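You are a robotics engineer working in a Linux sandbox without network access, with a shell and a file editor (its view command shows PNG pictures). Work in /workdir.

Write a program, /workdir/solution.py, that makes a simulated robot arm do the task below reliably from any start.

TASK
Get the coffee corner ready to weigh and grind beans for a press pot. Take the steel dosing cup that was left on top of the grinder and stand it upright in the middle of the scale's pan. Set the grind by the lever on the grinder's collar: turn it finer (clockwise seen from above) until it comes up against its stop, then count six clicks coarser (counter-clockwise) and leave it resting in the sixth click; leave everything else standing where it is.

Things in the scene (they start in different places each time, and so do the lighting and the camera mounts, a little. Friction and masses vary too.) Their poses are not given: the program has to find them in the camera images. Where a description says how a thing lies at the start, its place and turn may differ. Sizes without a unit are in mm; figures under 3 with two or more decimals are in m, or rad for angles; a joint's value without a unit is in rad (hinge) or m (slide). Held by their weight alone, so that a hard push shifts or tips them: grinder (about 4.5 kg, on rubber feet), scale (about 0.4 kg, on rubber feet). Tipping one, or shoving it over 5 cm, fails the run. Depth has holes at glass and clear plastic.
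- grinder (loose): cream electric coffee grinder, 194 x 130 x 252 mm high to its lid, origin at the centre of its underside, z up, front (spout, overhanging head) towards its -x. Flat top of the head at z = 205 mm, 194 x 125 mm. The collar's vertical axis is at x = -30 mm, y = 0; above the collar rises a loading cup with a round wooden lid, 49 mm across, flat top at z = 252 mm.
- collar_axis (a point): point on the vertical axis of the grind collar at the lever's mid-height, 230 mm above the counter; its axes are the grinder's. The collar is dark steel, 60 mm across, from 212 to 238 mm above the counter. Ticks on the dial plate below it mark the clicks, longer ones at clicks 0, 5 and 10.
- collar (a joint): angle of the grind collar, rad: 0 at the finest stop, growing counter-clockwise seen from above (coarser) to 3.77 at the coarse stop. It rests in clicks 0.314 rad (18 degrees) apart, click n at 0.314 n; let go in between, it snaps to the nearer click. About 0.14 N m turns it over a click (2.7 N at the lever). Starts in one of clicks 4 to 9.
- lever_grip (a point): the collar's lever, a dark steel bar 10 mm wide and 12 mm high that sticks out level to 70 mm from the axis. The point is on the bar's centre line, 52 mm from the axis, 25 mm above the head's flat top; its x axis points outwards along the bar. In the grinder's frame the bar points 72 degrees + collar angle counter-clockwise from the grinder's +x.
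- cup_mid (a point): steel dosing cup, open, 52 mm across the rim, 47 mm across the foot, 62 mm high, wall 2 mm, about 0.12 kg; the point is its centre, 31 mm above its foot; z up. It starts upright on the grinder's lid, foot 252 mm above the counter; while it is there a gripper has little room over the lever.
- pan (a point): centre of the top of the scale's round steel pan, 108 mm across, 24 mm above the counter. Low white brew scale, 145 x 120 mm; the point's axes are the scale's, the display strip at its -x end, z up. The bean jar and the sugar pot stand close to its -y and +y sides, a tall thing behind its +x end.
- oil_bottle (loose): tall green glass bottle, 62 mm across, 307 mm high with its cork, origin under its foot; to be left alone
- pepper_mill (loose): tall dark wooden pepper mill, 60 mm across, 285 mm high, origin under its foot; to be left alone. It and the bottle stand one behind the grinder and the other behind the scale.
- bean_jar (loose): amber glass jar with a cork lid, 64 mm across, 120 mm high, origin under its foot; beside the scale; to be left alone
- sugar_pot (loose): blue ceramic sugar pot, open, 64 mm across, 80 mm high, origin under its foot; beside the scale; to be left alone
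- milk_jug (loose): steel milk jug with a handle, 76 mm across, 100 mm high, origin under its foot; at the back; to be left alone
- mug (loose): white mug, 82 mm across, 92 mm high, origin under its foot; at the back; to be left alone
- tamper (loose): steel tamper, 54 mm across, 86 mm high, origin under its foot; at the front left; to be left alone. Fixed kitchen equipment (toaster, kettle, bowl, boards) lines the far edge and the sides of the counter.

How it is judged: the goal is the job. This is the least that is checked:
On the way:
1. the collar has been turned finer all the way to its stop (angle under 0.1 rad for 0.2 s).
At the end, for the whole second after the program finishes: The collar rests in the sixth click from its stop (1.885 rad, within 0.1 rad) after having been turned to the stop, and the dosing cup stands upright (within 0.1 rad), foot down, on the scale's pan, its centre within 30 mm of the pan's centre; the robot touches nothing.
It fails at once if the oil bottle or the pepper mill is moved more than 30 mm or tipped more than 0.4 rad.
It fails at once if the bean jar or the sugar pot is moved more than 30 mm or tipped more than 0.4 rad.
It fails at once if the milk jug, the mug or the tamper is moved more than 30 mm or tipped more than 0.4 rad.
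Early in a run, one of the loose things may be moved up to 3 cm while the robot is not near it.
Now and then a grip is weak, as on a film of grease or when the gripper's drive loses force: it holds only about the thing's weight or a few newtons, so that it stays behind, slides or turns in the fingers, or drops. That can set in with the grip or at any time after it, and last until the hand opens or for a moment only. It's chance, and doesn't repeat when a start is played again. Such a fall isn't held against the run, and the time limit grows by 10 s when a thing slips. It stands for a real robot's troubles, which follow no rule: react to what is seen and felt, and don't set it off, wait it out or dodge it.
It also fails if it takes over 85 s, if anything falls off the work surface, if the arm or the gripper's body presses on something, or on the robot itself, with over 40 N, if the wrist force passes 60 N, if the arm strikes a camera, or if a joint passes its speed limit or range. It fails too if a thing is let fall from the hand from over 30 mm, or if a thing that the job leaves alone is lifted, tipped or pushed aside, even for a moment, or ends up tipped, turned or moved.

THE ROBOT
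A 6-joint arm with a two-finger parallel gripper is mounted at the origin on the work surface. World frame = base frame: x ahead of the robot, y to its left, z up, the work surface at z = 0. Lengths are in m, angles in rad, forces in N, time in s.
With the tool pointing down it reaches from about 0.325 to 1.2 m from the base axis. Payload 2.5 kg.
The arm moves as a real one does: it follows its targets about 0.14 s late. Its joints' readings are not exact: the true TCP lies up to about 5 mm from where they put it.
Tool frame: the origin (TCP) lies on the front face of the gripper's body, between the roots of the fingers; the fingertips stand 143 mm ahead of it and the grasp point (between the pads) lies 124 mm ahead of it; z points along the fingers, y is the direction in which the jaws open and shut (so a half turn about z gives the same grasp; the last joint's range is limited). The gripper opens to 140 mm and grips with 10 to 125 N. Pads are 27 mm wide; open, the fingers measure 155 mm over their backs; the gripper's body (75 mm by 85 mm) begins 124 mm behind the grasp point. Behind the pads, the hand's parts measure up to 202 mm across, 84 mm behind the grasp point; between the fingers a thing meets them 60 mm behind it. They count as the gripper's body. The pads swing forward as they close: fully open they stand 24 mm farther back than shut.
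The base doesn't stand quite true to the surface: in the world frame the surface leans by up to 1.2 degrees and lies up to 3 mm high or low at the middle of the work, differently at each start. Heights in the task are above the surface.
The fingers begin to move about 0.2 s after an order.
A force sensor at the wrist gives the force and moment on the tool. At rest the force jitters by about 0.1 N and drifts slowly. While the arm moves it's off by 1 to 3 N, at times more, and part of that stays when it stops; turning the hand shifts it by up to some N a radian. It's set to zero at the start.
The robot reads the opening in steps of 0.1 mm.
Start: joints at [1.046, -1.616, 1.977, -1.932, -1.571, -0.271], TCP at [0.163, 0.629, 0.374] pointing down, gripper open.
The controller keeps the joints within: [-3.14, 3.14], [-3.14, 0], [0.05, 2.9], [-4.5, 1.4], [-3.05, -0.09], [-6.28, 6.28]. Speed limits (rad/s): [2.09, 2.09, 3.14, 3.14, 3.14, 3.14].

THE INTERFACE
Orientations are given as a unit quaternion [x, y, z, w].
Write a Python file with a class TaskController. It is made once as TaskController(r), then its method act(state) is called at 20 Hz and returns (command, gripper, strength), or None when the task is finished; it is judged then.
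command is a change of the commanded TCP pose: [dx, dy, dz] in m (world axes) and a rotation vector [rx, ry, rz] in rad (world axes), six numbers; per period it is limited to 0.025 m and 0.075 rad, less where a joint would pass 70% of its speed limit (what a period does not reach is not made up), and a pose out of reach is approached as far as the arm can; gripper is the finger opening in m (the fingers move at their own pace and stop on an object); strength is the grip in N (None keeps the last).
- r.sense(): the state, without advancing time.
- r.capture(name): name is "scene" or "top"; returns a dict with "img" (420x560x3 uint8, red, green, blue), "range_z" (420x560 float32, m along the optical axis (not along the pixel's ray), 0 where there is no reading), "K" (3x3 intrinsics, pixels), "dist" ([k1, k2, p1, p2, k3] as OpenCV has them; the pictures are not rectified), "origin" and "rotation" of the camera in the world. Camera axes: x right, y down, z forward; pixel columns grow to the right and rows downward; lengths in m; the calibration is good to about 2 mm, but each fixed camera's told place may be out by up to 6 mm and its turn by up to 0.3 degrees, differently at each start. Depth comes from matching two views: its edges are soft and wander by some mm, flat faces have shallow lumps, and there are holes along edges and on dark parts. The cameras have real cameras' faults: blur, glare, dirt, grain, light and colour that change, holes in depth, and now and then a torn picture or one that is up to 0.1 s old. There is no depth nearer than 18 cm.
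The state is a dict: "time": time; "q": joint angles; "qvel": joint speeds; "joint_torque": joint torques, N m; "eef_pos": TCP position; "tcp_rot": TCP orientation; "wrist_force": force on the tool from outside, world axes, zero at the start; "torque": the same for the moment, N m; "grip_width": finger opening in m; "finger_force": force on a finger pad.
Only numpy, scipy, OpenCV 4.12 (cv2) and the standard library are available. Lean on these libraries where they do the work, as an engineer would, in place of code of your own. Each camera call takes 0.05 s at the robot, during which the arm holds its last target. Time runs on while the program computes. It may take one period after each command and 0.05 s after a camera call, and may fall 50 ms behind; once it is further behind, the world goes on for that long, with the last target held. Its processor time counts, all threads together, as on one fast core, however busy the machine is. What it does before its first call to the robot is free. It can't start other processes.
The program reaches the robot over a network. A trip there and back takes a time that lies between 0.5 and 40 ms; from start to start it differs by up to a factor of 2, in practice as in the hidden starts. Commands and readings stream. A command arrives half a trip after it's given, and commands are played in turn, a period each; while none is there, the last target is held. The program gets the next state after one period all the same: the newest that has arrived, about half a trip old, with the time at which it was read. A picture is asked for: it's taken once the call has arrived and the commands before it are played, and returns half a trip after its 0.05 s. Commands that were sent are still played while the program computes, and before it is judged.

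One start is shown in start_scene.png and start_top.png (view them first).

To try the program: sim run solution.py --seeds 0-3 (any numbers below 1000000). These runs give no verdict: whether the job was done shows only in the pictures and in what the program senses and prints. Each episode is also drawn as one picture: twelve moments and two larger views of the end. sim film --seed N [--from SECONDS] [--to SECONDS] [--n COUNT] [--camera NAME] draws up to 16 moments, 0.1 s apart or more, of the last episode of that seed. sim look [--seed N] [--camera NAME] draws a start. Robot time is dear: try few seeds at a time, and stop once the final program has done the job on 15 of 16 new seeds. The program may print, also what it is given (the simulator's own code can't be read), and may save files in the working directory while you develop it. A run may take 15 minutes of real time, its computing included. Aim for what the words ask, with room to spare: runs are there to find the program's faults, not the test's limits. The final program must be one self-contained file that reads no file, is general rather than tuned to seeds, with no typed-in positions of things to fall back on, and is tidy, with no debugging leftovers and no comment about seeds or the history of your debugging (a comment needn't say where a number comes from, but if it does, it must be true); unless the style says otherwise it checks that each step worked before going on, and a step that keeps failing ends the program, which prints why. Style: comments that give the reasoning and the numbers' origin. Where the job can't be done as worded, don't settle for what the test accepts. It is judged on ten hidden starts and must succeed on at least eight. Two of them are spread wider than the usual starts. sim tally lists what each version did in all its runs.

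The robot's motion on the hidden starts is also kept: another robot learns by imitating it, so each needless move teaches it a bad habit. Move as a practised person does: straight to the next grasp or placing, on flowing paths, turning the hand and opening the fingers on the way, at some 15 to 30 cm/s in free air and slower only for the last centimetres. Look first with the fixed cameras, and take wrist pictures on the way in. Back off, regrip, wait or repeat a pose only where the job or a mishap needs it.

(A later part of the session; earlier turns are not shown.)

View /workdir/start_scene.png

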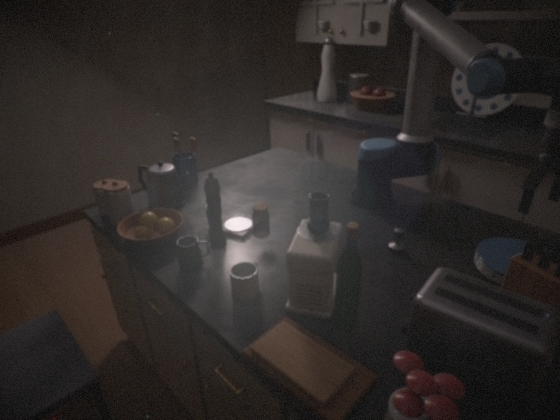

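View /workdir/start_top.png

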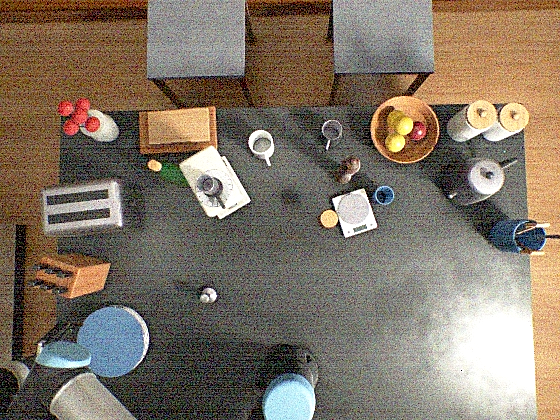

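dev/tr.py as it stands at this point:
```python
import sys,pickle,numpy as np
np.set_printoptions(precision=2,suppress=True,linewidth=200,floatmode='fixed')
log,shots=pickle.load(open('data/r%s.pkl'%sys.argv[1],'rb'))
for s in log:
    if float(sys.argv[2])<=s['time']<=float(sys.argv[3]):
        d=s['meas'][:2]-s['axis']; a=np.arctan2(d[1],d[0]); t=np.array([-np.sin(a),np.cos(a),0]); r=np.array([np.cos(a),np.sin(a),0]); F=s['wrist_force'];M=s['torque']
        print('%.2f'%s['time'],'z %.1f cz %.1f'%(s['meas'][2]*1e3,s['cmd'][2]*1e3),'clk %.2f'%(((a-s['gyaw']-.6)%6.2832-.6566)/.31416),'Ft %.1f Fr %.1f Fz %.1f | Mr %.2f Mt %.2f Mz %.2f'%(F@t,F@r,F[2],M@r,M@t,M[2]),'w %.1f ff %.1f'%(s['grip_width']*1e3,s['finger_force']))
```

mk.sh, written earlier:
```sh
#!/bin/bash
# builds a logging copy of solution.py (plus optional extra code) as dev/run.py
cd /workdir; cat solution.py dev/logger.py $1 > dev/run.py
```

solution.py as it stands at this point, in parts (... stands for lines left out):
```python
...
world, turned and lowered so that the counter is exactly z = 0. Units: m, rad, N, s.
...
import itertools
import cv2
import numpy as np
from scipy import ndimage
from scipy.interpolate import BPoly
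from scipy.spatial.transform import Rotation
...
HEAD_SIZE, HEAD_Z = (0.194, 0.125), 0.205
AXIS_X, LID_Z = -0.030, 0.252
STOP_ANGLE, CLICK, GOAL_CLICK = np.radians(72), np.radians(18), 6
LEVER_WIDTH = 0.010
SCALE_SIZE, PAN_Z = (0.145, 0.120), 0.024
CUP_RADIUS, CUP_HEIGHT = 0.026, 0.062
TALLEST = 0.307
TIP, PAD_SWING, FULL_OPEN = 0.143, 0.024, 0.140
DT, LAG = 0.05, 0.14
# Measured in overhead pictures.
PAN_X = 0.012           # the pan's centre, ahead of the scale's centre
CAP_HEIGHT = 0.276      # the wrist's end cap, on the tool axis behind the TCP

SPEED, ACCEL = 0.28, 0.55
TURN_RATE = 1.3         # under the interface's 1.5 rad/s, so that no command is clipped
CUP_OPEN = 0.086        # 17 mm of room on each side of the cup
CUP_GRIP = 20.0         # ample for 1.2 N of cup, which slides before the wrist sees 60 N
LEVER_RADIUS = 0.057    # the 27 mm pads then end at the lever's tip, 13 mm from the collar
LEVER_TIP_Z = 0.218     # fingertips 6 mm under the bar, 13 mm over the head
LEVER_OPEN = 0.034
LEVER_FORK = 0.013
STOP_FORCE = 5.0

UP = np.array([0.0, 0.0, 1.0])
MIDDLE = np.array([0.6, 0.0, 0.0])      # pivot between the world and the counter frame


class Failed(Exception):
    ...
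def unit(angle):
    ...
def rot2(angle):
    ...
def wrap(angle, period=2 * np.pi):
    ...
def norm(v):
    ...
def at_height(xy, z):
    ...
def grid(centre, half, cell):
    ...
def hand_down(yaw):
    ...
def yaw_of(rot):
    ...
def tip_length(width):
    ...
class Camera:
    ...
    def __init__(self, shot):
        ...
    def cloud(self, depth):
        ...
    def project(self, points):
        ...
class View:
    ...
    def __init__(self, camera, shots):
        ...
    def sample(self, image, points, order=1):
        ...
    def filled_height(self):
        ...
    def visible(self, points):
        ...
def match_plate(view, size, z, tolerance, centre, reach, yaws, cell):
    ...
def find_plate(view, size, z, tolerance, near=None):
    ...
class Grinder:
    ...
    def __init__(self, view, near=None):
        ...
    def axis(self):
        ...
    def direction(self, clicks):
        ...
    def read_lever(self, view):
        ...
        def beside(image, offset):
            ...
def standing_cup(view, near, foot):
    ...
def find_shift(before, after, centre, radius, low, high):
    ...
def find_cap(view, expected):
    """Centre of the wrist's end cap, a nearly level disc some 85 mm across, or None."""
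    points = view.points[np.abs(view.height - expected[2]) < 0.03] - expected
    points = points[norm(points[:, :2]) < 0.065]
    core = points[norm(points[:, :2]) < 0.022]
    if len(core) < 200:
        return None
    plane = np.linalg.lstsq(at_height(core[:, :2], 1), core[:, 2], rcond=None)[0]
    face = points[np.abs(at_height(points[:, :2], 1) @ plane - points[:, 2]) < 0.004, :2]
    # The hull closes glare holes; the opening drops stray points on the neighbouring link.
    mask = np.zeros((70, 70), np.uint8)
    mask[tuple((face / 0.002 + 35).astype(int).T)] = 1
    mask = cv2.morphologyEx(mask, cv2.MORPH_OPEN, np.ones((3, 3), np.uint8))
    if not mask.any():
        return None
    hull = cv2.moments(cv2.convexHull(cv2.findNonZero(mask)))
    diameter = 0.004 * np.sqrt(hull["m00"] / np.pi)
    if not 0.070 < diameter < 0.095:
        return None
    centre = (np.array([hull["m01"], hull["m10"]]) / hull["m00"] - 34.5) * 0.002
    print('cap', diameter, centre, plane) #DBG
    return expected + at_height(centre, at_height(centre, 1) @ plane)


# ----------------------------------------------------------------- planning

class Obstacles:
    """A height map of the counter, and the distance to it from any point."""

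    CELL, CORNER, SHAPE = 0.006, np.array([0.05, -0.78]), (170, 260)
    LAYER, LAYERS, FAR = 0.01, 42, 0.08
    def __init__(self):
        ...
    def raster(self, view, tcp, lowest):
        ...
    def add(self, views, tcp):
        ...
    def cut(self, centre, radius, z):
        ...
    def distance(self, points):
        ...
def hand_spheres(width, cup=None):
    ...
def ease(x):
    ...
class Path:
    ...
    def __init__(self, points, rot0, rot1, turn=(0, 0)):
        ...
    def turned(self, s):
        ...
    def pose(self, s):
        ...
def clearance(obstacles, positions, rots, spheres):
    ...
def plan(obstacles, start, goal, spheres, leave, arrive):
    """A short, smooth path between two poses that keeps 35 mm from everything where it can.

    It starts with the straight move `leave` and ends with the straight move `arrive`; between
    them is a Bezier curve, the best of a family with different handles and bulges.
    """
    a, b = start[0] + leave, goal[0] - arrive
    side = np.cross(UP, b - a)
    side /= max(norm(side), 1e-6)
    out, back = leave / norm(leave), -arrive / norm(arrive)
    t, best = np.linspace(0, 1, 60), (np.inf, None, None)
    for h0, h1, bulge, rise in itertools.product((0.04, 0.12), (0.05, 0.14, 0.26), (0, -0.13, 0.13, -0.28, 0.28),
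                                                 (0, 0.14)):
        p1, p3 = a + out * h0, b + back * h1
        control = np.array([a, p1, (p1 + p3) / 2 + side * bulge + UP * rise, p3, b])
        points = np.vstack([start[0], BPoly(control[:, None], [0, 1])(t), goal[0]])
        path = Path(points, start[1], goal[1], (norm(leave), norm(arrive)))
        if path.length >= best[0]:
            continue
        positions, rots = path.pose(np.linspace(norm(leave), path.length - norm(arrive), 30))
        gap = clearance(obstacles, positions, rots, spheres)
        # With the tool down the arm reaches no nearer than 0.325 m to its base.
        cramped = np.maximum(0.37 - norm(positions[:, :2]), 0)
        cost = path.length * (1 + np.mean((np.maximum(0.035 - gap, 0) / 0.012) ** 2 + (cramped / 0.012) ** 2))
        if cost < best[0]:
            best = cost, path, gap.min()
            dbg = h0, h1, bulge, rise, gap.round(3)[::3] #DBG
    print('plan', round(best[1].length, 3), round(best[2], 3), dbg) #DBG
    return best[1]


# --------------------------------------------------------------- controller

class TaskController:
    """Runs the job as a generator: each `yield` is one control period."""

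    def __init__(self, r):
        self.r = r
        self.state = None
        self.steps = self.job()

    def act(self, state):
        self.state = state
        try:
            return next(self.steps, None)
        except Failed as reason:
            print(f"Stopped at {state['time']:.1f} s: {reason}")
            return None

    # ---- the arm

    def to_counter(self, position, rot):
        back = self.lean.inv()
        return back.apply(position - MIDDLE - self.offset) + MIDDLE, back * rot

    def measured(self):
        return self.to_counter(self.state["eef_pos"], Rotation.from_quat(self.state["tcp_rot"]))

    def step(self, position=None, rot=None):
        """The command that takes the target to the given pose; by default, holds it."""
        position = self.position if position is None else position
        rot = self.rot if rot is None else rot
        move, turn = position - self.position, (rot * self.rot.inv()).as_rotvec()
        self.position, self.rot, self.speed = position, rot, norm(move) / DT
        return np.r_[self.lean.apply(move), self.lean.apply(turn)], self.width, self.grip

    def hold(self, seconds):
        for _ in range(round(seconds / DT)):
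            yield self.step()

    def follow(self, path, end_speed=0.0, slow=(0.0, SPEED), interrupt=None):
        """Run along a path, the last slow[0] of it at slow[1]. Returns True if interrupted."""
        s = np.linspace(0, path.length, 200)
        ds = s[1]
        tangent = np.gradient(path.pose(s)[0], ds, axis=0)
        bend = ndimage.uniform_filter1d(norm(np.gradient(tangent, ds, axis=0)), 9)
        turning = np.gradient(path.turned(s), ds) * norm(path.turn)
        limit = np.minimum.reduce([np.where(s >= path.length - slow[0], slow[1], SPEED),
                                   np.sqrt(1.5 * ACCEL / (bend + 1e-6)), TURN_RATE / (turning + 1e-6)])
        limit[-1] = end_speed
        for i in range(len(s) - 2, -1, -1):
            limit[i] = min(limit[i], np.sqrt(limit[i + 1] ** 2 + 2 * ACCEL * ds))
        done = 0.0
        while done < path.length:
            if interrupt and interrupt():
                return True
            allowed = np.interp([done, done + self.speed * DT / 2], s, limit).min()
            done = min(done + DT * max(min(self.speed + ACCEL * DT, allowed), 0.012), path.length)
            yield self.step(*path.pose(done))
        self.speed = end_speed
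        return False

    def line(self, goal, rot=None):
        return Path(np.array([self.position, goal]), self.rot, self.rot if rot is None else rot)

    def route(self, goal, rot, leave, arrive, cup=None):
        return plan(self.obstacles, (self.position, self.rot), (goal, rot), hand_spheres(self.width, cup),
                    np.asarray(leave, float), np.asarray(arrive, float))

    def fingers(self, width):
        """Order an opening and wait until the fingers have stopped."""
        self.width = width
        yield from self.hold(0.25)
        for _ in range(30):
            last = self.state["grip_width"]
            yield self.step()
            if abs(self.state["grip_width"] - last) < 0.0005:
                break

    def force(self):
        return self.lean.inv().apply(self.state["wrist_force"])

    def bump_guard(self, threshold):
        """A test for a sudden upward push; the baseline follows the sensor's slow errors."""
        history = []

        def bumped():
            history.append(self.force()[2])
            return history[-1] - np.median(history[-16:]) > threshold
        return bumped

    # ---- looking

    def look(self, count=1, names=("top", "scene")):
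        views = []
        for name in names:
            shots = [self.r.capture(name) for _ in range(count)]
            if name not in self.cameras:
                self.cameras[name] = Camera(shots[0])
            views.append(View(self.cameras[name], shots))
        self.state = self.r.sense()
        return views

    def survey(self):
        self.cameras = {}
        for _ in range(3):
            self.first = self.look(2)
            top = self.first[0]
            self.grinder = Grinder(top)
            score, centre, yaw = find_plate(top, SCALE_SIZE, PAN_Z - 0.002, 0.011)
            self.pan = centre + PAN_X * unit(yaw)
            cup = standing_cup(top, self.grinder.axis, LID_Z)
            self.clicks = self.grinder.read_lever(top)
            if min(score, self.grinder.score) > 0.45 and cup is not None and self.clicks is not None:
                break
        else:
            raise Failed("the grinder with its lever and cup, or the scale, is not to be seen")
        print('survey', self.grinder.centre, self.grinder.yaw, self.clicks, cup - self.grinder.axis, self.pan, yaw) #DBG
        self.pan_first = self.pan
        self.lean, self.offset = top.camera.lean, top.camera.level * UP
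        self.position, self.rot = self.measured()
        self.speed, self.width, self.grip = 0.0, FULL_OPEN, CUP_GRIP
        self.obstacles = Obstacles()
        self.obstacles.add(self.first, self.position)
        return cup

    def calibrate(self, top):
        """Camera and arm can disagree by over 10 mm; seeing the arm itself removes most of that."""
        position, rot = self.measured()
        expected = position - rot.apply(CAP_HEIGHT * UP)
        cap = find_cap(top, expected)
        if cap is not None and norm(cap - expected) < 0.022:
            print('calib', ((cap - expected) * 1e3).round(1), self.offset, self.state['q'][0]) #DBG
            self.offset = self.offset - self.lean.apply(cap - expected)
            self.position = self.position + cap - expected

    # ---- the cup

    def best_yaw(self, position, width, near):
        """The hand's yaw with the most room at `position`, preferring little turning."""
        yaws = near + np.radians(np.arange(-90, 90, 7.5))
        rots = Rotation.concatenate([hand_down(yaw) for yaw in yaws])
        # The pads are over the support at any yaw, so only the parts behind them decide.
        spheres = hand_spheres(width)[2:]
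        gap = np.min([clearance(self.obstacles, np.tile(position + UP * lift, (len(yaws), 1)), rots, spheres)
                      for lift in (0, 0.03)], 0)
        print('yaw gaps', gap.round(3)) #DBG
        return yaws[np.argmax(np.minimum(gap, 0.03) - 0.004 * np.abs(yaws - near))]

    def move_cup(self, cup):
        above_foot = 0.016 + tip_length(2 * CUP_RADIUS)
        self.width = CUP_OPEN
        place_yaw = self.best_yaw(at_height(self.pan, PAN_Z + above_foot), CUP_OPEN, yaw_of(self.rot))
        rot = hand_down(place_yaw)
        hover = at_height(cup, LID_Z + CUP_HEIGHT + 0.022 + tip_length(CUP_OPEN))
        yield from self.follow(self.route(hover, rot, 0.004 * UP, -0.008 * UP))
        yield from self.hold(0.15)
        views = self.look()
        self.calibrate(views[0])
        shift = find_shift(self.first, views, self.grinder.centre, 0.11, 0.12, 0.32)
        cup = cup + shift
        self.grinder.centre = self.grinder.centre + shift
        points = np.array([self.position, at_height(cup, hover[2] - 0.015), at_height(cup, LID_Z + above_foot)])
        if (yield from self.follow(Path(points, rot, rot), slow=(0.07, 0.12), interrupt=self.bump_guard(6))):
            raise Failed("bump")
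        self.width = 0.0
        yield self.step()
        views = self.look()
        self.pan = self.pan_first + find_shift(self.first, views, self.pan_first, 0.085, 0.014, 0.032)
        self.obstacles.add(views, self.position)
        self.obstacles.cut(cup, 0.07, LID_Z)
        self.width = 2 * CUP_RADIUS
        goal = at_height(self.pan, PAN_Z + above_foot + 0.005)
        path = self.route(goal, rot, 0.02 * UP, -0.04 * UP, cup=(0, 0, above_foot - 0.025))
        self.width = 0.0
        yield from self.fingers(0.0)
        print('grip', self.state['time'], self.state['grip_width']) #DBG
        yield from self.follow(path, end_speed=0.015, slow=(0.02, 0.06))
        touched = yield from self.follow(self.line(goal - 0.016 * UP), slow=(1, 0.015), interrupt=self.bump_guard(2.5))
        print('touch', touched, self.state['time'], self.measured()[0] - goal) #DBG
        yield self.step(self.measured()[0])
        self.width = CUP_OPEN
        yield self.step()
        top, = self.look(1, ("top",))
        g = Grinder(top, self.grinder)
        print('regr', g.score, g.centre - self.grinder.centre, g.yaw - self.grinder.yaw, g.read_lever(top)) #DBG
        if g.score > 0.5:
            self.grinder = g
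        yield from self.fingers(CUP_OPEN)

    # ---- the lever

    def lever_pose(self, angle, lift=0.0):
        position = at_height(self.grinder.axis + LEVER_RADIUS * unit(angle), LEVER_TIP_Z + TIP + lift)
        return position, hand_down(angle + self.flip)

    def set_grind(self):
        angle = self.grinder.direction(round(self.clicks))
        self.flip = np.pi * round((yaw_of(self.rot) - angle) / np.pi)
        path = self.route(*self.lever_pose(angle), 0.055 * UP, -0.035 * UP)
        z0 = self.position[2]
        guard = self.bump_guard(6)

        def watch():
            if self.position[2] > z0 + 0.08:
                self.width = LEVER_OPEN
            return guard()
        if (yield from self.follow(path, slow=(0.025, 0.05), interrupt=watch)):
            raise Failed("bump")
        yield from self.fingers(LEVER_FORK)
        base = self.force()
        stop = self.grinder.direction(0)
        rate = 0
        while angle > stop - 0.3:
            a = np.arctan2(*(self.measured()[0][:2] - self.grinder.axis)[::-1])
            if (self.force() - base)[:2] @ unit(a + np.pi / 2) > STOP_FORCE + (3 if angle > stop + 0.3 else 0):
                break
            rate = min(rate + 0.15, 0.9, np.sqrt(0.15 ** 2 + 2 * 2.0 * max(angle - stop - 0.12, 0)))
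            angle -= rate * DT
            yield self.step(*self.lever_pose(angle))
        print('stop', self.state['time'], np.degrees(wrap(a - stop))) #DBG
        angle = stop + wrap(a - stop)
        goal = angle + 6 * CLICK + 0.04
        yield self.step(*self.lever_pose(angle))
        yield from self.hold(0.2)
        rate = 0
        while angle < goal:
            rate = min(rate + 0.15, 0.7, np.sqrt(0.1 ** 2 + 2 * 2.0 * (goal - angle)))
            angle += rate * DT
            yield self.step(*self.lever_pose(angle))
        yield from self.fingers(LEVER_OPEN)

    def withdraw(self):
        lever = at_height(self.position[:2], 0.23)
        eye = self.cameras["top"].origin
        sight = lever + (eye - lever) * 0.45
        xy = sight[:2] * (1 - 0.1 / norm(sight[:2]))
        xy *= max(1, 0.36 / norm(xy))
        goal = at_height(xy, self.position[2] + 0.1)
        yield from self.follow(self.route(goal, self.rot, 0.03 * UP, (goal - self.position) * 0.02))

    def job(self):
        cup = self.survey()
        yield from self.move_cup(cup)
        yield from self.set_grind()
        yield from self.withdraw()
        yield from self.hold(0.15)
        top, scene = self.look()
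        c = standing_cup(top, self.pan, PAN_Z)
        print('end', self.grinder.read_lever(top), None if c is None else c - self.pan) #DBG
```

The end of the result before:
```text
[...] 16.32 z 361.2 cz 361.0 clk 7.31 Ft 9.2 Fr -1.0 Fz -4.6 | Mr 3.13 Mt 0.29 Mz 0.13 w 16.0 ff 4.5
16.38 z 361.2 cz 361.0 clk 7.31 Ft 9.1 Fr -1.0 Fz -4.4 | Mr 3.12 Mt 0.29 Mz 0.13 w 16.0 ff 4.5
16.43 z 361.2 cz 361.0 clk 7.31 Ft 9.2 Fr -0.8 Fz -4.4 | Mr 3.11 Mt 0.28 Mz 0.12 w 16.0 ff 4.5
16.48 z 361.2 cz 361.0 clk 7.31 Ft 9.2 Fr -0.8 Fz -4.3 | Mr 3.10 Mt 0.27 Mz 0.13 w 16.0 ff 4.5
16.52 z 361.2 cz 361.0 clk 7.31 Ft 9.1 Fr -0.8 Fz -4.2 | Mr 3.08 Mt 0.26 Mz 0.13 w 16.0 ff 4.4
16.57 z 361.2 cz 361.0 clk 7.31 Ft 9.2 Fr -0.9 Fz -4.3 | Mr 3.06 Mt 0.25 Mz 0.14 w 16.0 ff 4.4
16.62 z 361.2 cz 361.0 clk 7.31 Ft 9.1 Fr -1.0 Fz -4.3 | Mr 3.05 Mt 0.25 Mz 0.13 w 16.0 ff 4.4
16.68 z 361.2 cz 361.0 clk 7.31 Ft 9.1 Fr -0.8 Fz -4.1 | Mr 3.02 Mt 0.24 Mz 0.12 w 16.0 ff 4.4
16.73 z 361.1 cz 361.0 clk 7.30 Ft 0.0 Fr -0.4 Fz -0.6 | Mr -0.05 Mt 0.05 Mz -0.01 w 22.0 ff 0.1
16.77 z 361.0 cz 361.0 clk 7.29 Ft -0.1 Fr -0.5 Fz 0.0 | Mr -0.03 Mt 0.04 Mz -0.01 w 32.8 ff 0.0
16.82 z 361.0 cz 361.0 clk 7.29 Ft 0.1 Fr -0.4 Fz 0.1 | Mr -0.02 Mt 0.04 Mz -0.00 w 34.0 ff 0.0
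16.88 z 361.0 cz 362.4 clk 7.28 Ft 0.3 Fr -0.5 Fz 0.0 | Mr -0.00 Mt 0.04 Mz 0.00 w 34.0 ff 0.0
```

```bash
cd /workdir; cat > dev/probe2.py <<'E'
def _sg(self):
    angle = self.grinder.direction(round(self.clicks))
    self.flip = np.pi * round((yaw_of(self.rot) - angle) / np.pi)
    path = self.route(*self.lever_pose(angle), 0.055 * UP, -0.035 * UP)
    z0 = self.position[2]
    def watch():
        if self.position[2] > z0 + 0.08: self.width = LEVER_OPEN
    yield from self.follow(path, slow=(0.025, 0.05), interrupt=watch)
    yield from self.hold(0.3)
    base=self.force(); m0=self.state['torque'][2]
    print('probe',self.state['time'])
    self.grip=80; self.width=0
    off=np.zeros(3); a0=angle
    def go():
        nonlocal off
        off=off+np.clip((self.force()-base)*[.0008,.0008,.0002],-.015,.015)*DT
        p,r=self.lever_pose(angle); return self.step(p+off,r)
    for i in range(20): yield go()
    print(off)
    while angle>a0-0.8 and norm(self.force()[:2])<14 and abs(self.state['torque'][2]-m0)<2.2:
        angle-=0.25*DT
        yield go()
    print(off)
    for i in range(6): yield go()
    yield from self.fingers(LEVER_OPEN)
    print('probe end',self.state['time'])
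_Base.set_grind=_sg
E
dev/mk.sh dev/probe2.py; sim run dev/run.py --seeds 4 | tee dev/out.txt; python3 dev/tr.py $(awk '/LOG/{print $2}' dev/out.txt) $(awk '/probe [0-9]/{print $2}' dev/out.txt) $(awk '/probe end/{print $3}' dev/out.txt)
```

```text
seed 4: ran (21.94 s, 0.42 s of it while the program computed)
  peaks (forces smoothed over 0.04 s; joint_speed as a share of its limit): {'wrist_N': 25.66, 'joint_speed': 0.51}
  printed:
    survey [ 0.597 -0.272] -0.07853981633974483 8.049999999999999 [0.0007 0.0017] [0.6258 0.1641] 0.17453292519943295
    yaw gaps [ 0.008  0.003  0.001 -0.001  0.001  0.004  0.01   0.016  0.012  0.004 -0.003 -0.009 -0.015 -0.014 -0.011 -0.007  0.001  0.007  0.015  0.021  0.021  0.021  0.019  0.013]
    plan 1.016 0.032 (0.04, 0.05, 0, 0, array([0.032, 0.032, 0.032, 0.032, 0.032, 0.032, 0.032, 0.032, 0.032, 0.032]))
    cap 0.07908320076817275 [-0.0069  0.0063] [-0.0556  0.0845 -0.0071]
    calib [-6.9  6.3 -6.2] [-0.    -0.    -0.003] -0.7085214306292469
    shift [0. 0. 0.] 187 0
    shift [ 0.    -0.002  0.   ] 331 7
    plan 0.603 0.013 (0.04, 0.05, 0.13, 0.14, array([0.013, 0.032, 0.032, 0.032, 0.032, 0.032, 0.032, 0.032, 0.028, 0.024]))
    grip 6.425 0.0507
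    touch True 9.825 [ 0.0001  0.     -0.0043]
    regr 0.6929061975716411 [-0.001  0.   ] 0.0 8.099999999999998
    plan 0.652 -0.012 (0.12, 0.05, -0.13, 0, array([0.021, 0.025, 0.032, 0.032, 0.032, 0.032, 0.032, 0.032, 0.031, 0.007]))
    probe 13.95
    [-0.0016  0.0034  0.0005]
    [-0.0025  0.0034  0.0005]
    probe end 18.9
    plan 0.223 0.01 (0.04, 0.05, 0, 0, array([0.01 , 0.026, 0.032, 0.032, 0.032, 0.032, 0.032, 0.032, 0.032, 0.032]))
    end 5.949999999999998 [0.0021 0.0023]
    LOG 6376
seed 4 drawn, picture: /workdir/pics/film_16_4.png
1 run
13.95 z 361.0 cz 361.0 clk 8.00 Ft 0.0 Fr -0.7 Fz 0.1 | Mr -0.00 Mt 0.06 Mz -0.01 w 34.0 ff 0.0
14.00 z 361.0 cz 361.0 clk 8.00 Ft 0.1 Fr -0.7 Fz 0.1 | Mr 0.00 Mt 0.05 Mz -0.01 w 34.0 ff 0.0
14.05 z 361.0 cz 361.0 clk 8.00 Ft 0.3 Fr -0.7 Fz 0.0 | Mr 0.00 Mt 0.04 Mz -0.00 w 34.0 ff 0.0
14.10 z 361.0 cz 361.0 clk 8.00 Ft 0.2 Fr -0.6 Fz 0.0 | Mr -0.01 Mt 0.05 Mz 0.00 w 34.0 ff 0.0
14.15 z 361.0 cz 361.0 clk 8.00 Ft 0.2 Fr -0.7 Fz 0.1 | Mr 0.00 Mt 0.05 Mz -0.01 w 34.0 ff 0.0
14.20 z 361.0 cz 361.0 clk 8.00 Ft 0.4 Fr -0.4 Fz 0.2 | Mr -0.00 Mt 0.05 Mz -0.00 w 28.1 ff 0.0
14.25 z 361.0 cz 361.0 clk 8.00 Ft -6.4 Fr 0.5 Fz 3.0 | Mr -2.28 Mt -0.47 Mz 0.05 w 15.9 ff 3.0
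14.30 z 360.9 cz 361.2 clk 7.98 Ft -22.7 Fr 7.2 Fz 21.5 | Mr -8.24 Mt -2.40 Mz 1.07 w 5.5 ff 79.1
14.35 z 361.1 cz 361.4 clk 7.96 Ft -19.6 Fr 5.7 Fz 16.8 | Mr -7.17 Mt -2.02 Mz 0.92 w 5.5 ff 78.9
14.40 z 361.1 cz 361.6 clk 7.95 Ft -17.4 Fr 4.3 Fz 14.7 | Mr -6.56 Mt -1.59 Mz 0.85 w 5.4 ff 78.7
14.45 z 361.2 cz 361.7 clk 7.93 Ft -14.4 Fr 2.1 Fz 11.4 | Mr -5.47 Mt -0.77 Mz 0.73 w 5.4 ff 78.5
14.50 z 361.2 cz 361.7 clk 7.89 Ft -11.2 Fr -0.5 Fz 7.5 | Mr -4.25 Mt 0.16 Mz 0.58 w 5.3 ff 78.4
14.55 z 361.3 cz 361.8 clk 7.86 Ft -8.2 Fr -3.5 Fz 3.4 | Mr -3.05 Mt 1.07 Mz 0.42 w 5.3 ff 78.3
14.60 z 361.4 cz 361.8 clk 7.83 Ft -4.4 Fr -5.2 Fz 0.2 | Mr -1.79 Mt 1.76 Mz 0.26 w 5.2 ff 78.2
14.65 z 361.4 cz 361.7 clk 7.81 Ft -1.6 Fr -6.8 Fz -2.4 | Mr -0.74 Mt 2.22 Mz 0.12 w 5.2 ff 78.2
14.70 z 361.5 cz 361.7 clk 7.79 Ft 0.5 Fr -7.2 Fz -4.4 | Mr 0.01 Mt 2.38 Mz 0.01 w 5.2 ff 78.4
14.75 z 361.5 cz 361.7 clk 7.78 Ft 2.0 Fr -6.7 Fz -4.9 | Mr 0.48 Mt 2.13 Mz -0.05 w 5.2 ff 78.6
14.80 z 361.5 cz 361.6 clk 7.77 Ft 2.7 Fr -5.2 Fz -4.7 | Mr 0.69 Mt 1.61 Mz -0.07 w 5.2 ff 78.7
14.85 z 361.5 cz 361.6 clk 7.77 Ft 2.6 Fr -3.0 Fz -3.7 | Mr 0.62 Mt 0.91 Mz -0.07 w 5.2 ff 78.7
14.90 z 361.5 cz 361.5 clk 7.77 Ft 1.6 Fr -1.1 Fz -2.8 | Mr 0.34 Mt 0.18 Mz -0.04 w 5.2 ff 78.7
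14.95 z 361.4 cz 361.5 clk 7.77 Ft 0.7 Fr 0.8 Fz -1.3 | Mr 0.06 Mt -0.44 Mz -0.00 w 5.2 ff 78.7
15.00 z 361.4 cz 361.5 clk 7.78 Ft 0.2 Fr 2.1 Fz -0.5 | Mr -0.19 Mt -0.87 Mz 0.04 w 5.2 ff 78.6
15.05 z 361.4 cz 361.5 clk 7.78 Ft 0.2 Fr 2.4 Fz -0.1 | Mr -0.29 Mt -1.00 Mz 0.10 w 5.2 ff 78.6
15.10 z 361.4 cz 361.5 clk 7.76 Ft 0.1 Fr 2.1 Fz -0.3 | Mr -0.22 Mt -0.88 Mz 0.15 w 5.2 ff 78.7
15.15 z 361.4 cz 361.5 clk 7.73 Ft 0.5 Fr 1.2 Fz -1.2 | Mr -0.07 Mt -0.60 Mz 0.21 w 5.2 ff 78.8
15.20 z 361.4 cz 361.5 clk 7.70 Ft 1.5 Fr 0.2 Fz -1.5 | Mr 0.12 Mt -0.22 Mz 0.26 w 5.2 ff 79.0
15.25 z 361.4 cz 361.5 clk 7.67 Ft 2.0 Fr -0.8 Fz -1.9 | Mr 0.32 Mt 0.14 Mz 0.31 w 5.2 ff 79.2
15.30 z 361.4 cz 361.4 clk 7.63 Ft 1.9 Fr -2.1 Fz -2.7 | Mr 0.46 Mt 0.43 Mz 0.37 w 5.2 ff 79.4
15.35 z 361.4 cz 361.4 clk 7.59 Ft 3.1 Fr -2.0 Fz -3.0 | Mr 0.54 Mt 0.61 Mz 0.44 w 5.2 ff 79.5
15.40 z 361.3 cz 361.4 clk 7.56 Ft 3.0 Fr -2.1 Fz -2.8 | Mr 0.56 Mt 0.65 Mz 0.50 w 5.2 ff 79.7
15.45 z 361.3 cz 361.4 clk 7.52 Ft 2.1 Fr -1.9 Fz -2.0 | Mr 0.53 Mt 0.58 Mz 0.57 w 5.2 ff 79.9
15.50 z 361.3 cz 361.3 clk 7.49 Ft 2.0 Fr -1.3 Fz -2.3 | Mr 0.47 Mt 0.42 Mz 0.65 w 5.2 ff 80.1
15.55 z 361.3 cz 361.3 clk 7.46 Ft 2.3 Fr -0.7 Fz -1.9 | Mr 0.40 Mt 0.27 Mz 0.73 w 5.2 ff 80.4
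15.60 z 361.3 cz 361.3 clk 7.42 Ft 1.6 Fr -0.5 Fz -1.2 | Mr 0.35 Mt 0.10 Mz 0.81 w 5.2 ff 80.7
15.65 z 361.3 cz 361.3 clk 7.39 Ft 1.8 Fr -0.1 Fz -1.3 | Mr 0.33 Mt -0.01 Mz 0.88 w 5.2 ff 81.1
15.70 z 361.3 cz 361.3 clk 7.35 Ft 2.1 Fr 0.6 Fz -0.9 | Mr 0.34 Mt -0.07 Mz 0.95 w 5.2 ff 81.5
15.75 z 361.3 cz 361.3 clk 7.32 Ft 1.9 Fr 0.8 Fz -1.0 | Mr 0.37 Mt -0.08 Mz 1.02 w 5.2 ff 81.9
15.80 z 361.3 cz 361.3 clk 7.29 Ft 1.9 Fr 0.4 Fz -1.1 | Mr 0.41 Mt -0.04 Mz 1.07 w 5.3 ff 82.4
15.85 z 361.2 cz 361.2 clk 7.25 Ft 2.3 Fr -1.4 Fz -4.2 | Mr 0.17 Mt 0.69 Mz 1.04 w 5.2 ff 81.6
15.90 z 361.2 cz 361.3 clk 7.20 Ft -9.4 Fr 4.7 Fz 9.1 | Mr -3.61 Mt -1.68 Mz 0.33 w 5.2 ff 79.6
15.95 z 361.2 cz 361.4 clk 7.16 Ft -9.6 Fr 4.5 Fz 7.7 | Mr -3.64 Mt -1.65 Mz 0.28 w 5.2 ff 79.6
16.00 z 361.2 cz 361.4 clk 7.12 Ft -8.8 Fr 3.9 Fz 7.3 | Mr -3.45 Mt -1.32 Mz 0.27 w 5.2 ff 79.4
16.05 z 361.2 cz 361.5 clk 7.07 Ft -7.9 Fr 2.7 Fz 5.2 | Mr -3.02 Mt -0.79 Mz 0.24 w 5.2 ff 79.1
16.10 z 361.3 cz 361.5 clk 7.02 Ft -6.2 Fr 0.2 Fz 3.4 | Mr -2.43 Mt -0.07 Mz 0.19 w 5.2 ff 78.8
16.15 z 361.3 cz 361.6 clk 6.97 Ft -4.8 Fr -1.5 Fz 2.6 | Mr -1.89 Mt 0.48 Mz 0.12 w 5.2 ff 78.6
16.20 z 361.4 cz 361.6 clk 6.92 Ft -3.6 Fr -3.0 Fz 0.0 | Mr -1.33 Mt 1.08 Mz 0.06 w 5.2 ff 78.4
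16.25 z 361.4 cz 361.5 clk 6.87 Ft -1.6 Fr -4.2 Fz -1.7 | Mr -0.76 Mt 1.53 Mz 0.02 w 5.2 ff 78.2
16.30 z 361.4 cz 361.5 clk 6.82 Ft 0.3 Fr -5.5 Fz -3.4 | Mr -0.20 Mt 1.83 Mz 0.01 w 5.2 ff 78.4
16.35 z 361.4 cz 361.5 clk 6.78 Ft 1.2 Fr -5.3 Fz -4.1 | Mr 0.22 Mt 1.80 Mz 0.04 w 5.2 ff 78.7
16.40 z 361.4 cz 361.4 clk 6.74 Ft 2.0 Fr -4.9 Fz -3.7 | Mr 0.50 Mt 1.52 Mz 0.09 w 5.2 ff 78.9
16.45 z 361.4 cz 361.4 clk 6.70 Ft 2.2 Fr -3.5 Fz -3.1 | Mr 0.64 Mt 1.04 Mz 0.17 w 5.2 ff 79.2
16.50 z 361.4 cz 361.4 clk 6.66 Ft 2.5 Fr -1.8 Fz -2.2 | Mr 0.67 Mt 0.45 Mz 0.25 w 5.2 ff 79.4
16.55 z 361.4 cz 361.4 clk 6.62 Ft 3.3 Fr 0.0 Fz -1.4 | Mr 0.64 Mt -0.13 Mz 0.32 w 5.2 ff 79.6
16.60 z 361.4 cz 361.3 clk 6.59 Ft 3.4 Fr 1.0 Fz -0.7 | Mr 0.57 Mt -0.56 Mz 0.41 w 5.2 ff 79.8
16.65 z 361.4 cz 361.3 clk 6.56 Ft 2.3 Fr 1.5 Fz -0.1 | Mr 0.50 Mt -0.83 Mz 0.49 w 5.2 ff 80.0
16.70 z 361.3 cz 361.3 clk 6.52 Ft 2.3 Fr 1.6 Fz 0.3 | Mr 0.41 Mt -0.89 Mz 0.58 w 5.2 ff 80.2
16.75 z 361.3 cz 361.3 clk 6.49 Ft 1.9 Fr 2.0 Fz 0.3 | Mr 0.35 Mt -0.79 Mz 0.67 w 5.2 ff 80.5
16.80 z 361.3 cz 361.4 clk 6.46 Ft 1.8 Fr 1.4 Fz 0.6 | Mr 0.31 Mt -0.58 Mz 0.73 w 5.2 ff 80.7
16.85 z 361.3 cz 361.3 clk 6.43 Ft 1.5 Fr 0.8 Fz -0.0 | Mr 0.31 Mt -0.29 Mz 0.80 w 5.2 ff 80.9
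16.90 z 361.3 cz 361.3 clk 6.39 Ft 1.7 Fr -0.1 Fz -0.3 | Mr 0.32 Mt 0.04 Mz 0.87 w 5.2 ff 81.1
16.95 z 361.3 cz 361.3 clk 6.36 Ft 1.6 Fr -1.1 Fz -1.0 | Mr 0.36 Mt 0.35 Mz 0.92 w 5.2 ff 81.4
17.00 z 361.3 cz 361.3 clk 6.32 Ft 2.0 Fr -1.7 Fz -1.7 | Mr 0.40 Mt 0.60 Mz 0.97 w 5.2 ff 81.7
17.05 z 361.3 cz 361.3 clk 6.29 Ft 1.7 Fr -2.7 Fz -1.9 | Mr 0.43 Mt 0.75 Mz 1.03 w 5.2 ff 82.0
17.10 z 361.3 cz 361.2 clk 6.26 Ft 1.4 Fr -3.7 Fz -5.6 | Mr -0.05 Mt 1.39 Mz 0.99 w 5.2 ff 81.2
17.15 z 361.2 cz 361.3 clk 6.20 Ft -8.3 Fr 1.5 Fz 4.8 | Mr -2.95 Mt -0.58 Mz 0.27 w 5.2 ff 79.1
17.20 z 361.2 cz 361.4 clk 6.17 Ft -8.6 Fr 2.7 Fz 6.4 | Mr -3.08 Mt -1.09 Mz 0.22 w 5.2 ff 79.3
17.25 z 361.2 cz 361.4 clk 6.13 Ft -8.0 Fr 3.4 Fz 6.7 | Mr -3.10 Mt -1.43 Mz 0.21 w 5.2 ff 79.4
17.30 z 361.2 cz 361.5 clk 6.08 Ft -8.0 Fr 3.7 Fz 6.0 | Mr -2.83 Mt -1.33 Mz 0.19 w 5.2 ff 79.2
17.35 z 361.3 cz 361.5 clk 6.03 Ft -6.6 Fr 2.0 Fz 4.9 | Mr -2.39 Mt -0.91 Mz 0.15 w 5.2 ff 79.0
17.40 z 361.3 cz 361.5 clk 5.99 Ft -4.6 Fr 0.0 Fz 2.5 | Mr -1.86 Mt -0.27 Mz 0.11 w 5.2 ff 78.7
17.45 z 361.4 cz 361.5 clk 5.94 Ft -3.3 Fr -1.7 Fz -0.2 | Mr -1.35 Mt 0.40 Mz 0.06 w 5.2 ff 78.5
17.50 z 361.4 cz 361.5 clk 5.89 Ft -2.4 Fr -3.4 Fz -1.0 | Mr -0.89 Mt 0.95 Mz 0.02 w 5.2 ff 78.3
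17.55 z 361.4 cz 361.5 clk 5.84 Ft -1.0 Fr -4.3 Fz -2.9 | Mr -0.42 Mt 1.35 Mz 0.04 w 5.2 ff 78.4
17.60 z 361.4 cz 361.5 clk 5.80 Ft 0.5 Fr -4.8 Fz -3.3 | Mr -0.02 Mt 1.39 Mz 0.07 w 5.2 ff 78.7
17.65 z 361.5 cz 361.4 clk 5.76 Ft 1.6 Fr -4.2 Fz -3.1 | Mr 0.29 Mt 1.15 Mz 0.11 w 5.2 ff 78.9
17.70 z 361.4 cz 361.4 clk 5.72 Ft 1.5 Fr -2.8 Fz -2.4 | Mr 0.48 Mt 0.68 Mz 0.18 w 5.2 ff 79.2
17.75 z 361.4 cz 361.4 clk 5.68 Ft 2.3 Fr -1.5 Fz -1.0 | Mr 0.61 Mt 0.10 Mz 0.24 w 5.2 ff 79.5
17.80 z 361.4 cz 361.4 clk 5.65 Ft 2.4 Fr 0.8 Fz 0.5 | Mr 0.64 Mt -0.46 Mz 0.32 w 5.2 ff 79.8
17.85 z 361.4 cz 361.4 clk 5.61 Ft 2.5 Fr 2.3 Fz 1.1 | Mr 0.65 Mt -0.91 Mz 0.40 w 5.2 ff 80.0
17.90 z 361.4 cz 361.4 clk 5.58 Ft 1.7 Fr 3.2 Fz 0.9 | Mr 0.61 Mt -1.12 Mz 0.47 w 5.2 ff 80.2
17.95 z 361.4 cz 361.4 clk 5.55 Ft 2.0 Fr 2.4 Fz 1.5 | Mr 0.57 Mt -1.07 Mz 0.55 w 5.2 ff 80.4
18.00 z 361.4 cz 361.4 clk 5.51 Ft 1.9 Fr 1.7 Fz 0.7 | Mr 0.55 Mt -0.80 Mz 0.62 w 5.2 ff 80.5
18.05 z 361.4 cz 361.5 clk 5.48 Ft 2.4 Fr 0.7 Fz 0.9 | Mr 0.53 Mt -0.39 Mz 0.69 w 5.2 ff 80.7
18.10 z 361.4 cz 361.5 clk 5.45 Ft 2.5 Fr -0.7 Fz -0.2 | Mr 0.50 Mt 0.02 Mz 0.76 w 5.2 ff 80.8
18.15 z 361.5 cz 361.4 clk 5.41 Ft 2.0 Fr -1.6 Fz -0.6 | Mr 0.48 Mt 0.36 Mz 0.83 w 5.2 ff 81.0
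18.20 z 361.5 cz 361.4 clk 5.38 Ft 2.3 Fr -2.2 Fz -1.4 | Mr 0.46 Mt 0.57 Mz 0.89 w 5.2 ff 81.2
18.25 z 361.5 cz 361.4 clk 5.35 Ft 1.9 Fr -2.2 Fz -2.1 | Mr 0.34 Mt 0.67 Mz 0.95 w 5.2 ff 81.4
18.30 z 361.4 cz 361.4 clk 5.34 Ft 1.8 Fr -1.9 Fz -2.3 | Mr 0.20 Mt 0.66 Mz 0.94 w 5.2 ff 81.4
18.35 z 361.4 cz 361.4 clk 5.33 Ft 0.7 Fr -2.0 Fz -1.6 | Mr -0.06 Mt 0.55 Mz 0.93 w 5.2 ff 81.4
18.40 z 361.4 cz 361.4 clk 5.33 Ft -0.2 Fr -1.3 Fz -0.7 | Mr -0.32 Mt 0.38 Mz 0.93 w 5.2 ff 81.2
18.45 z 361.4 cz 361.4 clk 5.33 Ft -0.9 Fr -0.5 Fz -0.3 | Mr -0.57 Mt 0.21 Mz 0.92 w 5.2 ff 81.2
18.50 z 361.3 cz 361.4 clk 5.33 Ft -1.3 Fr -0.2 Fz -0.0 | Mr -0.73 Mt 0.05 Mz 0.91 w 5.2 ff 81.1
18.55 z 361.3 cz 361.4 clk 5.33 Ft -1.6 Fr -0.1 Fz 0.1 | Mr -0.83 Mt -0.04 Mz 0.89 w 5.2 ff 81.0
18.60 z 361.3 cz 361.4 clk 5.33 Ft -1.9 Fr 0.1 Fz 0.1 | Mr -0.91 Mt -0.06 Mz 0.88 w 5.2 ff 80.9
18.65 z 361.3 cz 361.4 clk 5.33 Ft -1.8 Fr 0.0 Fz 0.2 | Mr -0.96 Mt -0.05 Mz 0.86 w 5.2 ff 80.8
18.70 z 361.2 cz 361.4 clk 5.33 Ft 5.2 Fr -0.4 Fz -4.9 | Mr 1.53 Mt 0.33 Mz 0.06 w 11.2 ff 1.9
18.75 z 361.2 cz 361.4 clk 5.34 Ft 0.1 Fr -0.4 Fz 0.1 | Mr -0.02 Mt 0.03 Mz 0.00 w 23.4 ff 0.0
18.80 z 361.3 cz 361.4 clk 5.34 Ft -0.0 Fr -0.5 Fz 0.1 | Mr -0.02 Mt 0.03 Mz 0.00 w 33.2 ff 0.0
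18.85 z 361.3 cz 361.4 clk 5.34 Ft -0.1 Fr -0.4 Fz 0.1 | Mr -0.03 Mt 0.03 Mz 0.00 w 34.0 ff 0.0
18.90 z 361.4 cz 362.7 clk 5.34 Ft 0.1 Fr -0.2 Fz 0.1 | Mr -0.03 Mt 0.03 Mz -0.00 w 34.0 ff 0.0
```

```bash
cd /workdir; python3 - <<'E'
s=open('solution.py').read()
a=s.index("    # ---- the lever"); b=s.index("    def withdraw")
s=s[:a]+'''    # ---- the lever

    def lever_pose(self, clicks):
        angle = self.grinder.direction(clicks)
        position = at_height(self.grinder.axis + LEVER_RADIUS * unit(angle), LEVER_TIP_Z + TIP)
        return position + self.give, hand_down(angle + self.flip)

    def felt(self):
        """The hand's setting in clicks, the force on it, and the torque about the collar's axis."""
        position, rot = self.measured()
        clicks = self.setting + wrap(yaw_of(rot) - yaw_of(self.rot)) / CLICK
        force = self.force() - self.force_zero
        across = unit(self.grinder.direction(clicks) + np.pi / 2)
        return clicks, force, self.state["torque"][2] - self.torque_zero + LEVER_RADIUS * force[:2] @ across

    def comply(self, setting, softness=0.00035):
        """One period on the lever's arc, giving way to the net force at `softness` m/s per N.

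        That leaves a pure couple on the collar: 10 N sideways would already tip the grinder.
        """
        force = self.felt()[1]
        self.give = self.give + np.clip(force * (softness, softness, 0.00015), -0.012, 0.012) * DT
        self.setting = setting
        return self.step(*self.lever_pose(setting))

    def reach_lever(self):
        self.setting, self.give = round(self.clicks), np.zeros(3)
        self.flip = np.pi * round((yaw_of(self.rot) - self.grinder.direction(self.setting)) / np.pi)
        path = self.route(*self.lever_pose(self.setting), 0.055 * UP, -0.03 * UP)
        z0 = self.position[2]
        guard = self.bump_guard(6)

        def watch():
            if self.position[2] > z0 + 0.06:
                self.width = LEVER_OPEN
            return guard()
        if (yield from self.follow(path, slow=(0.02, 0.05), interrupt=watch)):
            raise Failed("bump")

    def grip_lever(self):
        """Close slowly, so that the hand can centre itself on the bar, then squeeze."""
        self.grip, self.width = LEVER_GRIP, 0.022
        zeros = []
        for _ in range(5):
            yield self.step()
            self.width -= 0.001
            zeros.append(np.r_[self.force(), self.state["torque"][2]])
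        *self.force_zero, self.torque_zero = np.mean(zeros[2:], 0)
        for _ in range(15):
            self.width -= 0.001
            yield self.comply(self.setting, 0.001)
        self.width = 0.0
        for _ in range(2):
            yield self.comply(self.setting)
        print('gripped', self.state['time'], self.state['grip_width'], self.state['finger_force'], 'give t %.1f' % (1e3 * self.give[:2] @ unit(self.grinder.direction(self.setting) + np.pi / 2)), unit(self.grinder.direction(self.setting) + np.pi / 2)) #DBG

    def turn(self, goal, until=None):
        """Turn the lever to the setting `goal`, or until(torque), counting the clicks felt."""
        way, rate, peak, rising = np.sign(goal - self.setting), 0.0, 0.0, True
        while True:
            clicks, force, torque = self.felt()
            torque *= -way
            if rising:
                peak = max(peak, torque)
                if peak > 0.4 and torque < 0.4 * peak:
                    self.peaks.append(peak)
                    print('  snap %.2f %.2f' % (clicks, peak), force.round(1)) #DBG
                    rising = False
            elif torque > 0.3:
                rising, peak = True, torque
            left = (goal - self.setting) * way
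            if until and until(torque):
                print('  until %.2f %.2f' % (clicks, torque)) #DBG
                return
            if left <= 0 and not until:
                return
            if left < -1: raise Failed('no stop')
            rate = min(rate + 0.4, 2.0, np.sqrt(0.5 ** 2 + 2 * 4 * max(left, 0)))
            yield self.comply(self.setting + way * (rate * DT if until else min(rate * DT, left)))

    def set_grind(self):
        yield from self.reach_lever()
        yield from self.grip_lever()
        self.peaks = []
        yield from self.turn(-0.4, lambda torque: torque > 2.3 or (self.setting < 0 and torque > 1.15 * max(self.peaks)))
        yield self.comply(self.felt()[0])
        print('stop', self.state['time'], self.give) #DBG
        yield from self.turn(GOAL_CLICK)
        yield self.comply(GOAL_CLICK)
        print('done', self.state['time'], self.give, self.felt()) #DBG
        yield from self.fingers(LEVER_OPEN)

'''+s[b:]
s=s.replace("LEVER_RADIUS = 0.057 ","LEVER_RADIUS = 0.055 ").replace("LEVER_FORK = 0.013\nSTOP_FORCE = 5.0","LEVER_GRIP = 80.0").replace("CUP_GRIP = 20.0","CUP_GRIP = 15.0").replace("0.01, 42, 0.08","0.01, 42, 0.09")
s=s.replace("above_foot + 0.005)","above_foot + 0.004)").replace("end_speed=0.015, slow=(0.02, 0.06)","end_speed=0.01, slow=(0.015, 0.05)").replace("slow=(1, 0.015)","slow=(1, 0.01)").replace("allowed), 0.012)","allowed), 0.01)")
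s=s.replace("print('end', self.grinder.read_lever(top),","g = Grinder(top, self.grinder)\n        print('end', g.read_lever(top), 'moved', g.centre - self.grinder.centre, np.degrees(g.yaw - self.grinder.yaw).round(1),")
s=s.replace("        print('yaw gaps', gap.round(3)) #DBG","        print('yaw gap', gap.max()) #DBG")
open('solution.py','w').write(s)
E
dev/mk.sh; sim run dev/run.py --seeds 2-5 | tee dev/out.txt
```

```text
seed 2: ran (20.94 s, 0.33 s of it while the program computed)
  peaks (forces smoothed over 0.04 s; joint_speed as a share of its limit): {'wrist_N': 18.11, 'joint_speed': 0.36}
  printed:
    survey [ 0.572 -0.283] -0.22689280275926285 3.8999999999999986 [ 0.005  -0.0043] [0.5658 0.2621] 0.17453292519943295
    yaw gap 0.042000003576278686
    plan 1.023 0.036 (0.04, 0.05, 0, 0, array([0.042, 0.042, 0.042, 0.042, 0.042, 0.042, 0.042, 0.042, 0.042, 0.042]))
    cap 0.07811122773565207 [0.0027 0.0091] [-0.0616  0.0401  0.0035]
    calib [2.7 9.1 3.7] [0.     0.     0.0078] -0.7796944263255228
    shift [0. 0. 0.] 203 0
    shift [0. 0. 0.] 320 0
    plan 0.696 0.013 (0.04, 0.05, 0.13, 0.14, array([0.013, 0.038, 0.042, 0.042, 0.042, 0.042, 0.042, 0.042, 0.039, 0.033]))
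    grip 6.4667 0.0519
    touch True 10.2667 [-0.0001 -0.     -0.0037]
    regr 0.7018137309258103 [0. 0.] 0.0 3.8999999999999986
    plan 0.641 0.022 (0.04, 0.05, -0.13, 0, array([0.028, 0.034, 0.042, 0.042, 0.042, 0.042, 0.042, 0.042, 0.042, 0.042]))
    gripped 15.1833 0.006200000000000001 59.07389938831329 give t -0.8 [-0.7547 -0.6561]
      snap 3.38 1.45 [ 7.8 -3.1 -7.2]
      snap 2.28 1.62 [ 4.6 -3.9 -5.8]
      snap 1.28 1.65 [ 3.  -4.9 -8.6]
      snap 0.28 1.65 [ 4.  -3.7 -9.3]
    Stopped at 19.6 s: no stop
    LOG 0248
seed 3: ran (22.69 s, 0.56 s of it while the program computed)
  peaks (forces smoothed over 0.04 s; joint_speed as a share of its limit): {'wrist_N': 20.78, 'joint_speed': 0.51}
  printed:
    survey [0.484 0.193] 0.32288591161895097 3.8499999999999988 [0.0019 0.0006] [ 0.5257 -0.2333] 0.22689280275926282
    yaw gap 0.03136282369494438
    plan 0.57 0.035 (0.04, 0.05, 0, 0, array([0.042, 0.042, 0.042, 0.042, 0.042, 0.042, 0.042, 0.042, 0.042, 0.042]))
    cap 0.08261091913167697 [-0.0029 -0.002 ] [-0.0723 -0.0103  0.0006]
    calib [-2.9 -2.   0.9] [0.     0.     0.0016] 0.01939564919545558
    shift [0. 0. 0.] 238 0
    shift [ 0.    -0.004  0.   ] 299 15
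    plan 0.638 0.013 (0.12, 0.14, -0.13, 0, array([0.013, 0.035, 0.035, 0.042, 0.042, 0.042, 0.042, 0.042, 0.035, 0.03 ]))
    grip 4.8167 0.051800000000000006
    touch True 8.4667 [-0.0001  0.     -0.0047]
    regr 0.6981936065265335 [0. 0.] 0.0 3.8499999999999988
    plan 0.676 -0.009 (0.12, 0.14, 0.13, 0, array([0.03 , 0.03 , 0.042, 0.042, 0.042, 0.042, 0.042, 0.034, 0.04 , 0.01 ]))
    gripped 13.4083 0.0063 60.96352458000183 give t -1.4 [-0.3007 -0.9537]
      snap 3.38 1.42 [ 5.6 -1.6 -4.2]
      snap 2.38 1.38 [ 5.7 -2.3 -6.4]
      snap 1.38 1.48 [ 4.1 -2.8 -8.4]
      snap 0.38 1.46 [ 2.6 -2.3 -8.3]
      until -0.10 1.73
    stop 15.7583 [-0.003  -0.0015  0.001 ]
      snap 0.62 1.45 [-18.6  -2.4  17. ]
      snap 1.72 1.44 [-15.5  -2.   14.5]
      snap 2.82 1.41 [-14.   -5.1  12.6]
      snap 3.92 1.41 [-10.1  -6.9   9. ]
      snap 5.02 1.44 [-5.2 -7.   3.8]
    done 19.1083 [-0.0034 -0.001   0.0004] (np.float64(5.9456474012213985), array([-0.7272, -4.2057,  1.6183]), np.float64(0.17345138718254755))
    plan 0.208 -0.005 (0.12, 0.05, 0, 0, array([-0.005, -0.005,  0.003,  0.016,  0.031,  0.035,  0.034,  0.034,  0.037,  0.042]))
    end 5.899999999999999 moved [-0.005 -0.003] 5.5 [ 0.0058 -0.0092]
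    LOG 3277
seed 4: ran (26.21 s, 0.33 s of it while the program computed)
  peaks (forces smoothed over 0.04 s; joint_speed as a share of its limit): {'wrist_N': 18.68, 'joint_speed': 0.5}
  printed:
    survey [ 0.597 -0.272] -0.07853981633974483 8.049999999999999 [0.0007 0.0017] [0.6258 0.1641] 0.17453292519943295
    yaw gap 0.021039009511470794
    plan 1.016 0.042 (0.04, 0.05, 0, 0, array([0.042, 0.042, 0.042, 0.042, 0.042, 0.042, 0.042, 0.042, 0.042, 0.042]))
    cap 0.07903488600909543 [-0.0062  0.0065] [-0.0683  0.0785 -0.0067]
    calib [-6.2  6.5 -5.8] [-0.    -0.    -0.003] -0.7085231306530294
    shift [-0.002  0.     0.   ] 179 4
    shift [ 0.    -0.002  0.   ] 309 9
    plan 0.643 0.013 (0.04, 0.05, 0.28, 0.14, array([0.013, 0.037, 0.042, 0.042, 0.042, 0.042, 0.042, 0.042, 0.042, 0.033]))
    grip 6.3667 0.051000000000000004
    touch True 9.9167 [-0.0001 -0.     -0.0031]
    regr 0.6937092332921717 [-0.001  0.   ] 0.0 8.099999999999998
    plan 0.649 -0.012 (0.04, 0.05, -0.13, 0.14, array([0.021, 0.027, 0.042, 0.042, 0.042, 0.042, 0.042, 0.042, 0.042, 0.007]))
    gripped 14.7833 0.0064 61.682791791827185 give t -3.4 [ 0.5225 -0.8526]
      snap 7.20 1.60 [-8.1  8.3  9.4]
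      snap 6.20 1.71 [-1.8  9.7  4.6]
      snap 5.20 1.63 [1.2 8.2 0.9]
      snap 4.20 1.47 [ 6.8  8.  -1.6]
      snap 3.30 1.46 [ 15.    1.7 -14.8]
      snap 2.30 1.58 [ 14.7   0.4 -13.4]
      snap 1.30 1.56 [ 11.9  -3.  -13.3]
      snap 0.30 1.58 [ 5.8 -2.3 -8.6]
      until -0.23 2.08
    stop 19.2333 [-0.0015  0.0074  0.0007]
      snap 0.57 1.38 [-12.8   6.   13.9]
      snap 1.57 1.46 [-18.8  11.2  20.8]
      snap 2.67 1.42 [-13.7   1.5   7.6]
      snap 3.67 1.55 [-15.5  -1.4  12.4]
      snap 4.77 1.44 [-7.9 -4.8  1.4]
      snap 5.74 1.44 [-4.2 -6.4 -2.2]
    done 22.6333 [-0.0046  0.0066  0.0004] (np.float64(5.924981645136031), array([-4.4094, -6.7867, -0.1524]), np.float64(0.09999202192354834))
    plan 0.225 0.009 (0.04, 0.05, 0, 0, array([0.009, 0.025, 0.039, 0.042, 0.042, 0.042, 0.042, 0.042, 0.042, 0.042]))
    end 5.999999999999998 moved [-0.002  0.001] -0.5 [0.0022 0.002 ]
    LOG 6376
seed 5: ran (25.85 s, 0.38 s of it while the program computed)
  peaks (forces smoothed over 0.04 s; joint_speed as a share of its limit): {'wrist_N': 19.23, 'joint_speed': 0.35}
  printed:
    survey [ 0.468 -0.219] 0.017453292519943295 7.099999999999998 [0.003  0.0022] [0.6019 0.2779] 0.15707963267948966
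    yaw gap 0.042000003576278686
    plan 0.937 0.042 (0.04, 0.05, 0.13, 0, array([0.042, 0.042, 0.042, 0.042, 0.042, 0.042, 0.042, 0.042, 0.042, 0.042]))
    cap 0.0800274634735968 [-0.003  0.008] [-0.0448  0.0605 -0.0037]
    calib [-3.   8.  -3.1] [-0.     -0.     -0.0022] -0.834608452947688
    shift [0. 0. 0.] 241 0
    shift [-0.002  0.     0.   ] 327 1
    plan 0.676 0.013 (0.04, 0.05, 0.13, 0.14, array([0.013, 0.038, 0.042, 0.042, 0.042, 0.042, 0.042, 0.042, 0.031, 0.03 ]))
    grip 6.125 0.051800000000000006
    touch True 9.825 [-0.     -0.     -0.0031]
    regr 0.6553198726384789 [0.    0.001] 0.0 7.099999999999998
    plan 0.713 -0.011 (0.04, 0.05, 0, 0.14, array([0.029, 0.042, 0.042, 0.042, 0.042, 0.042, 0.037, 0.042, 0.042, 0.018]))
    gripped 14.9417 0.0063 60.36338909165352 give t -4.2 [ 0.3256 -0.9455]
      snap 6.30 1.39 [-6.9  9.1  8.1]
      snap 5.20 1.49 [1.1 7.2 3.7]
      snap 4.20 1.43 [ 3.6  3.9 -2.1]
      snap 3.30 1.46 [ 14.2   0.  -13.8]
      snap 2.30 1.61 [  9.9  -2.3 -11.1]
      snap 1.30 1.60 [ 10.7  -3.4 -11.9]
      snap 0.30 1.60 [  6.6  -3.3 -12.4]
      until -0.34 1.85
    stop 18.9917 [-0.0028  0.0056  0.0008]
      snap 0.46 1.48 [-18.   12.   21.5]
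      snap 1.56 1.49 [-12.9   3.9  10.6]
      snap 2.56 1.48 [-21.    1.9  16.1]
      snap 3.66 1.50 [-9.2 -0.7  6.6]
      snap 4.66 1.58 [-14.1  -8.8   5.9]
      snap 5.65 1.49 [ 4.  -7.4 -3.8]
    done 22.4417 [-0.0045  0.0052  0.0004] (np.float64(5.92213304305937), array([-2.4567, -4.1268, -1.0089]), np.float64(0.07381381177133445))
    plan 0.181 0.005 (0.04, 0.05, 0, 0, array([0.005, 0.012, 0.022, 0.037, 0.042, 0.042, 0.042, 0.042, 0.042, 0.042]))
    end 5.999999999999998 moved [-0.003  0.   ] 0.0 [0.0088 0.0037]
    LOG 0361
seed 2 drawn, picture: /workdir/pics/film_20_2.png
seed 3 drawn, picture: /workdir/pics/film_20_3.png
seed 4 drawn, picture: /workdir/pics/film_20_4.png
seed 5 drawn, picture: /workdir/pics/film_20_5.png
4 run
```

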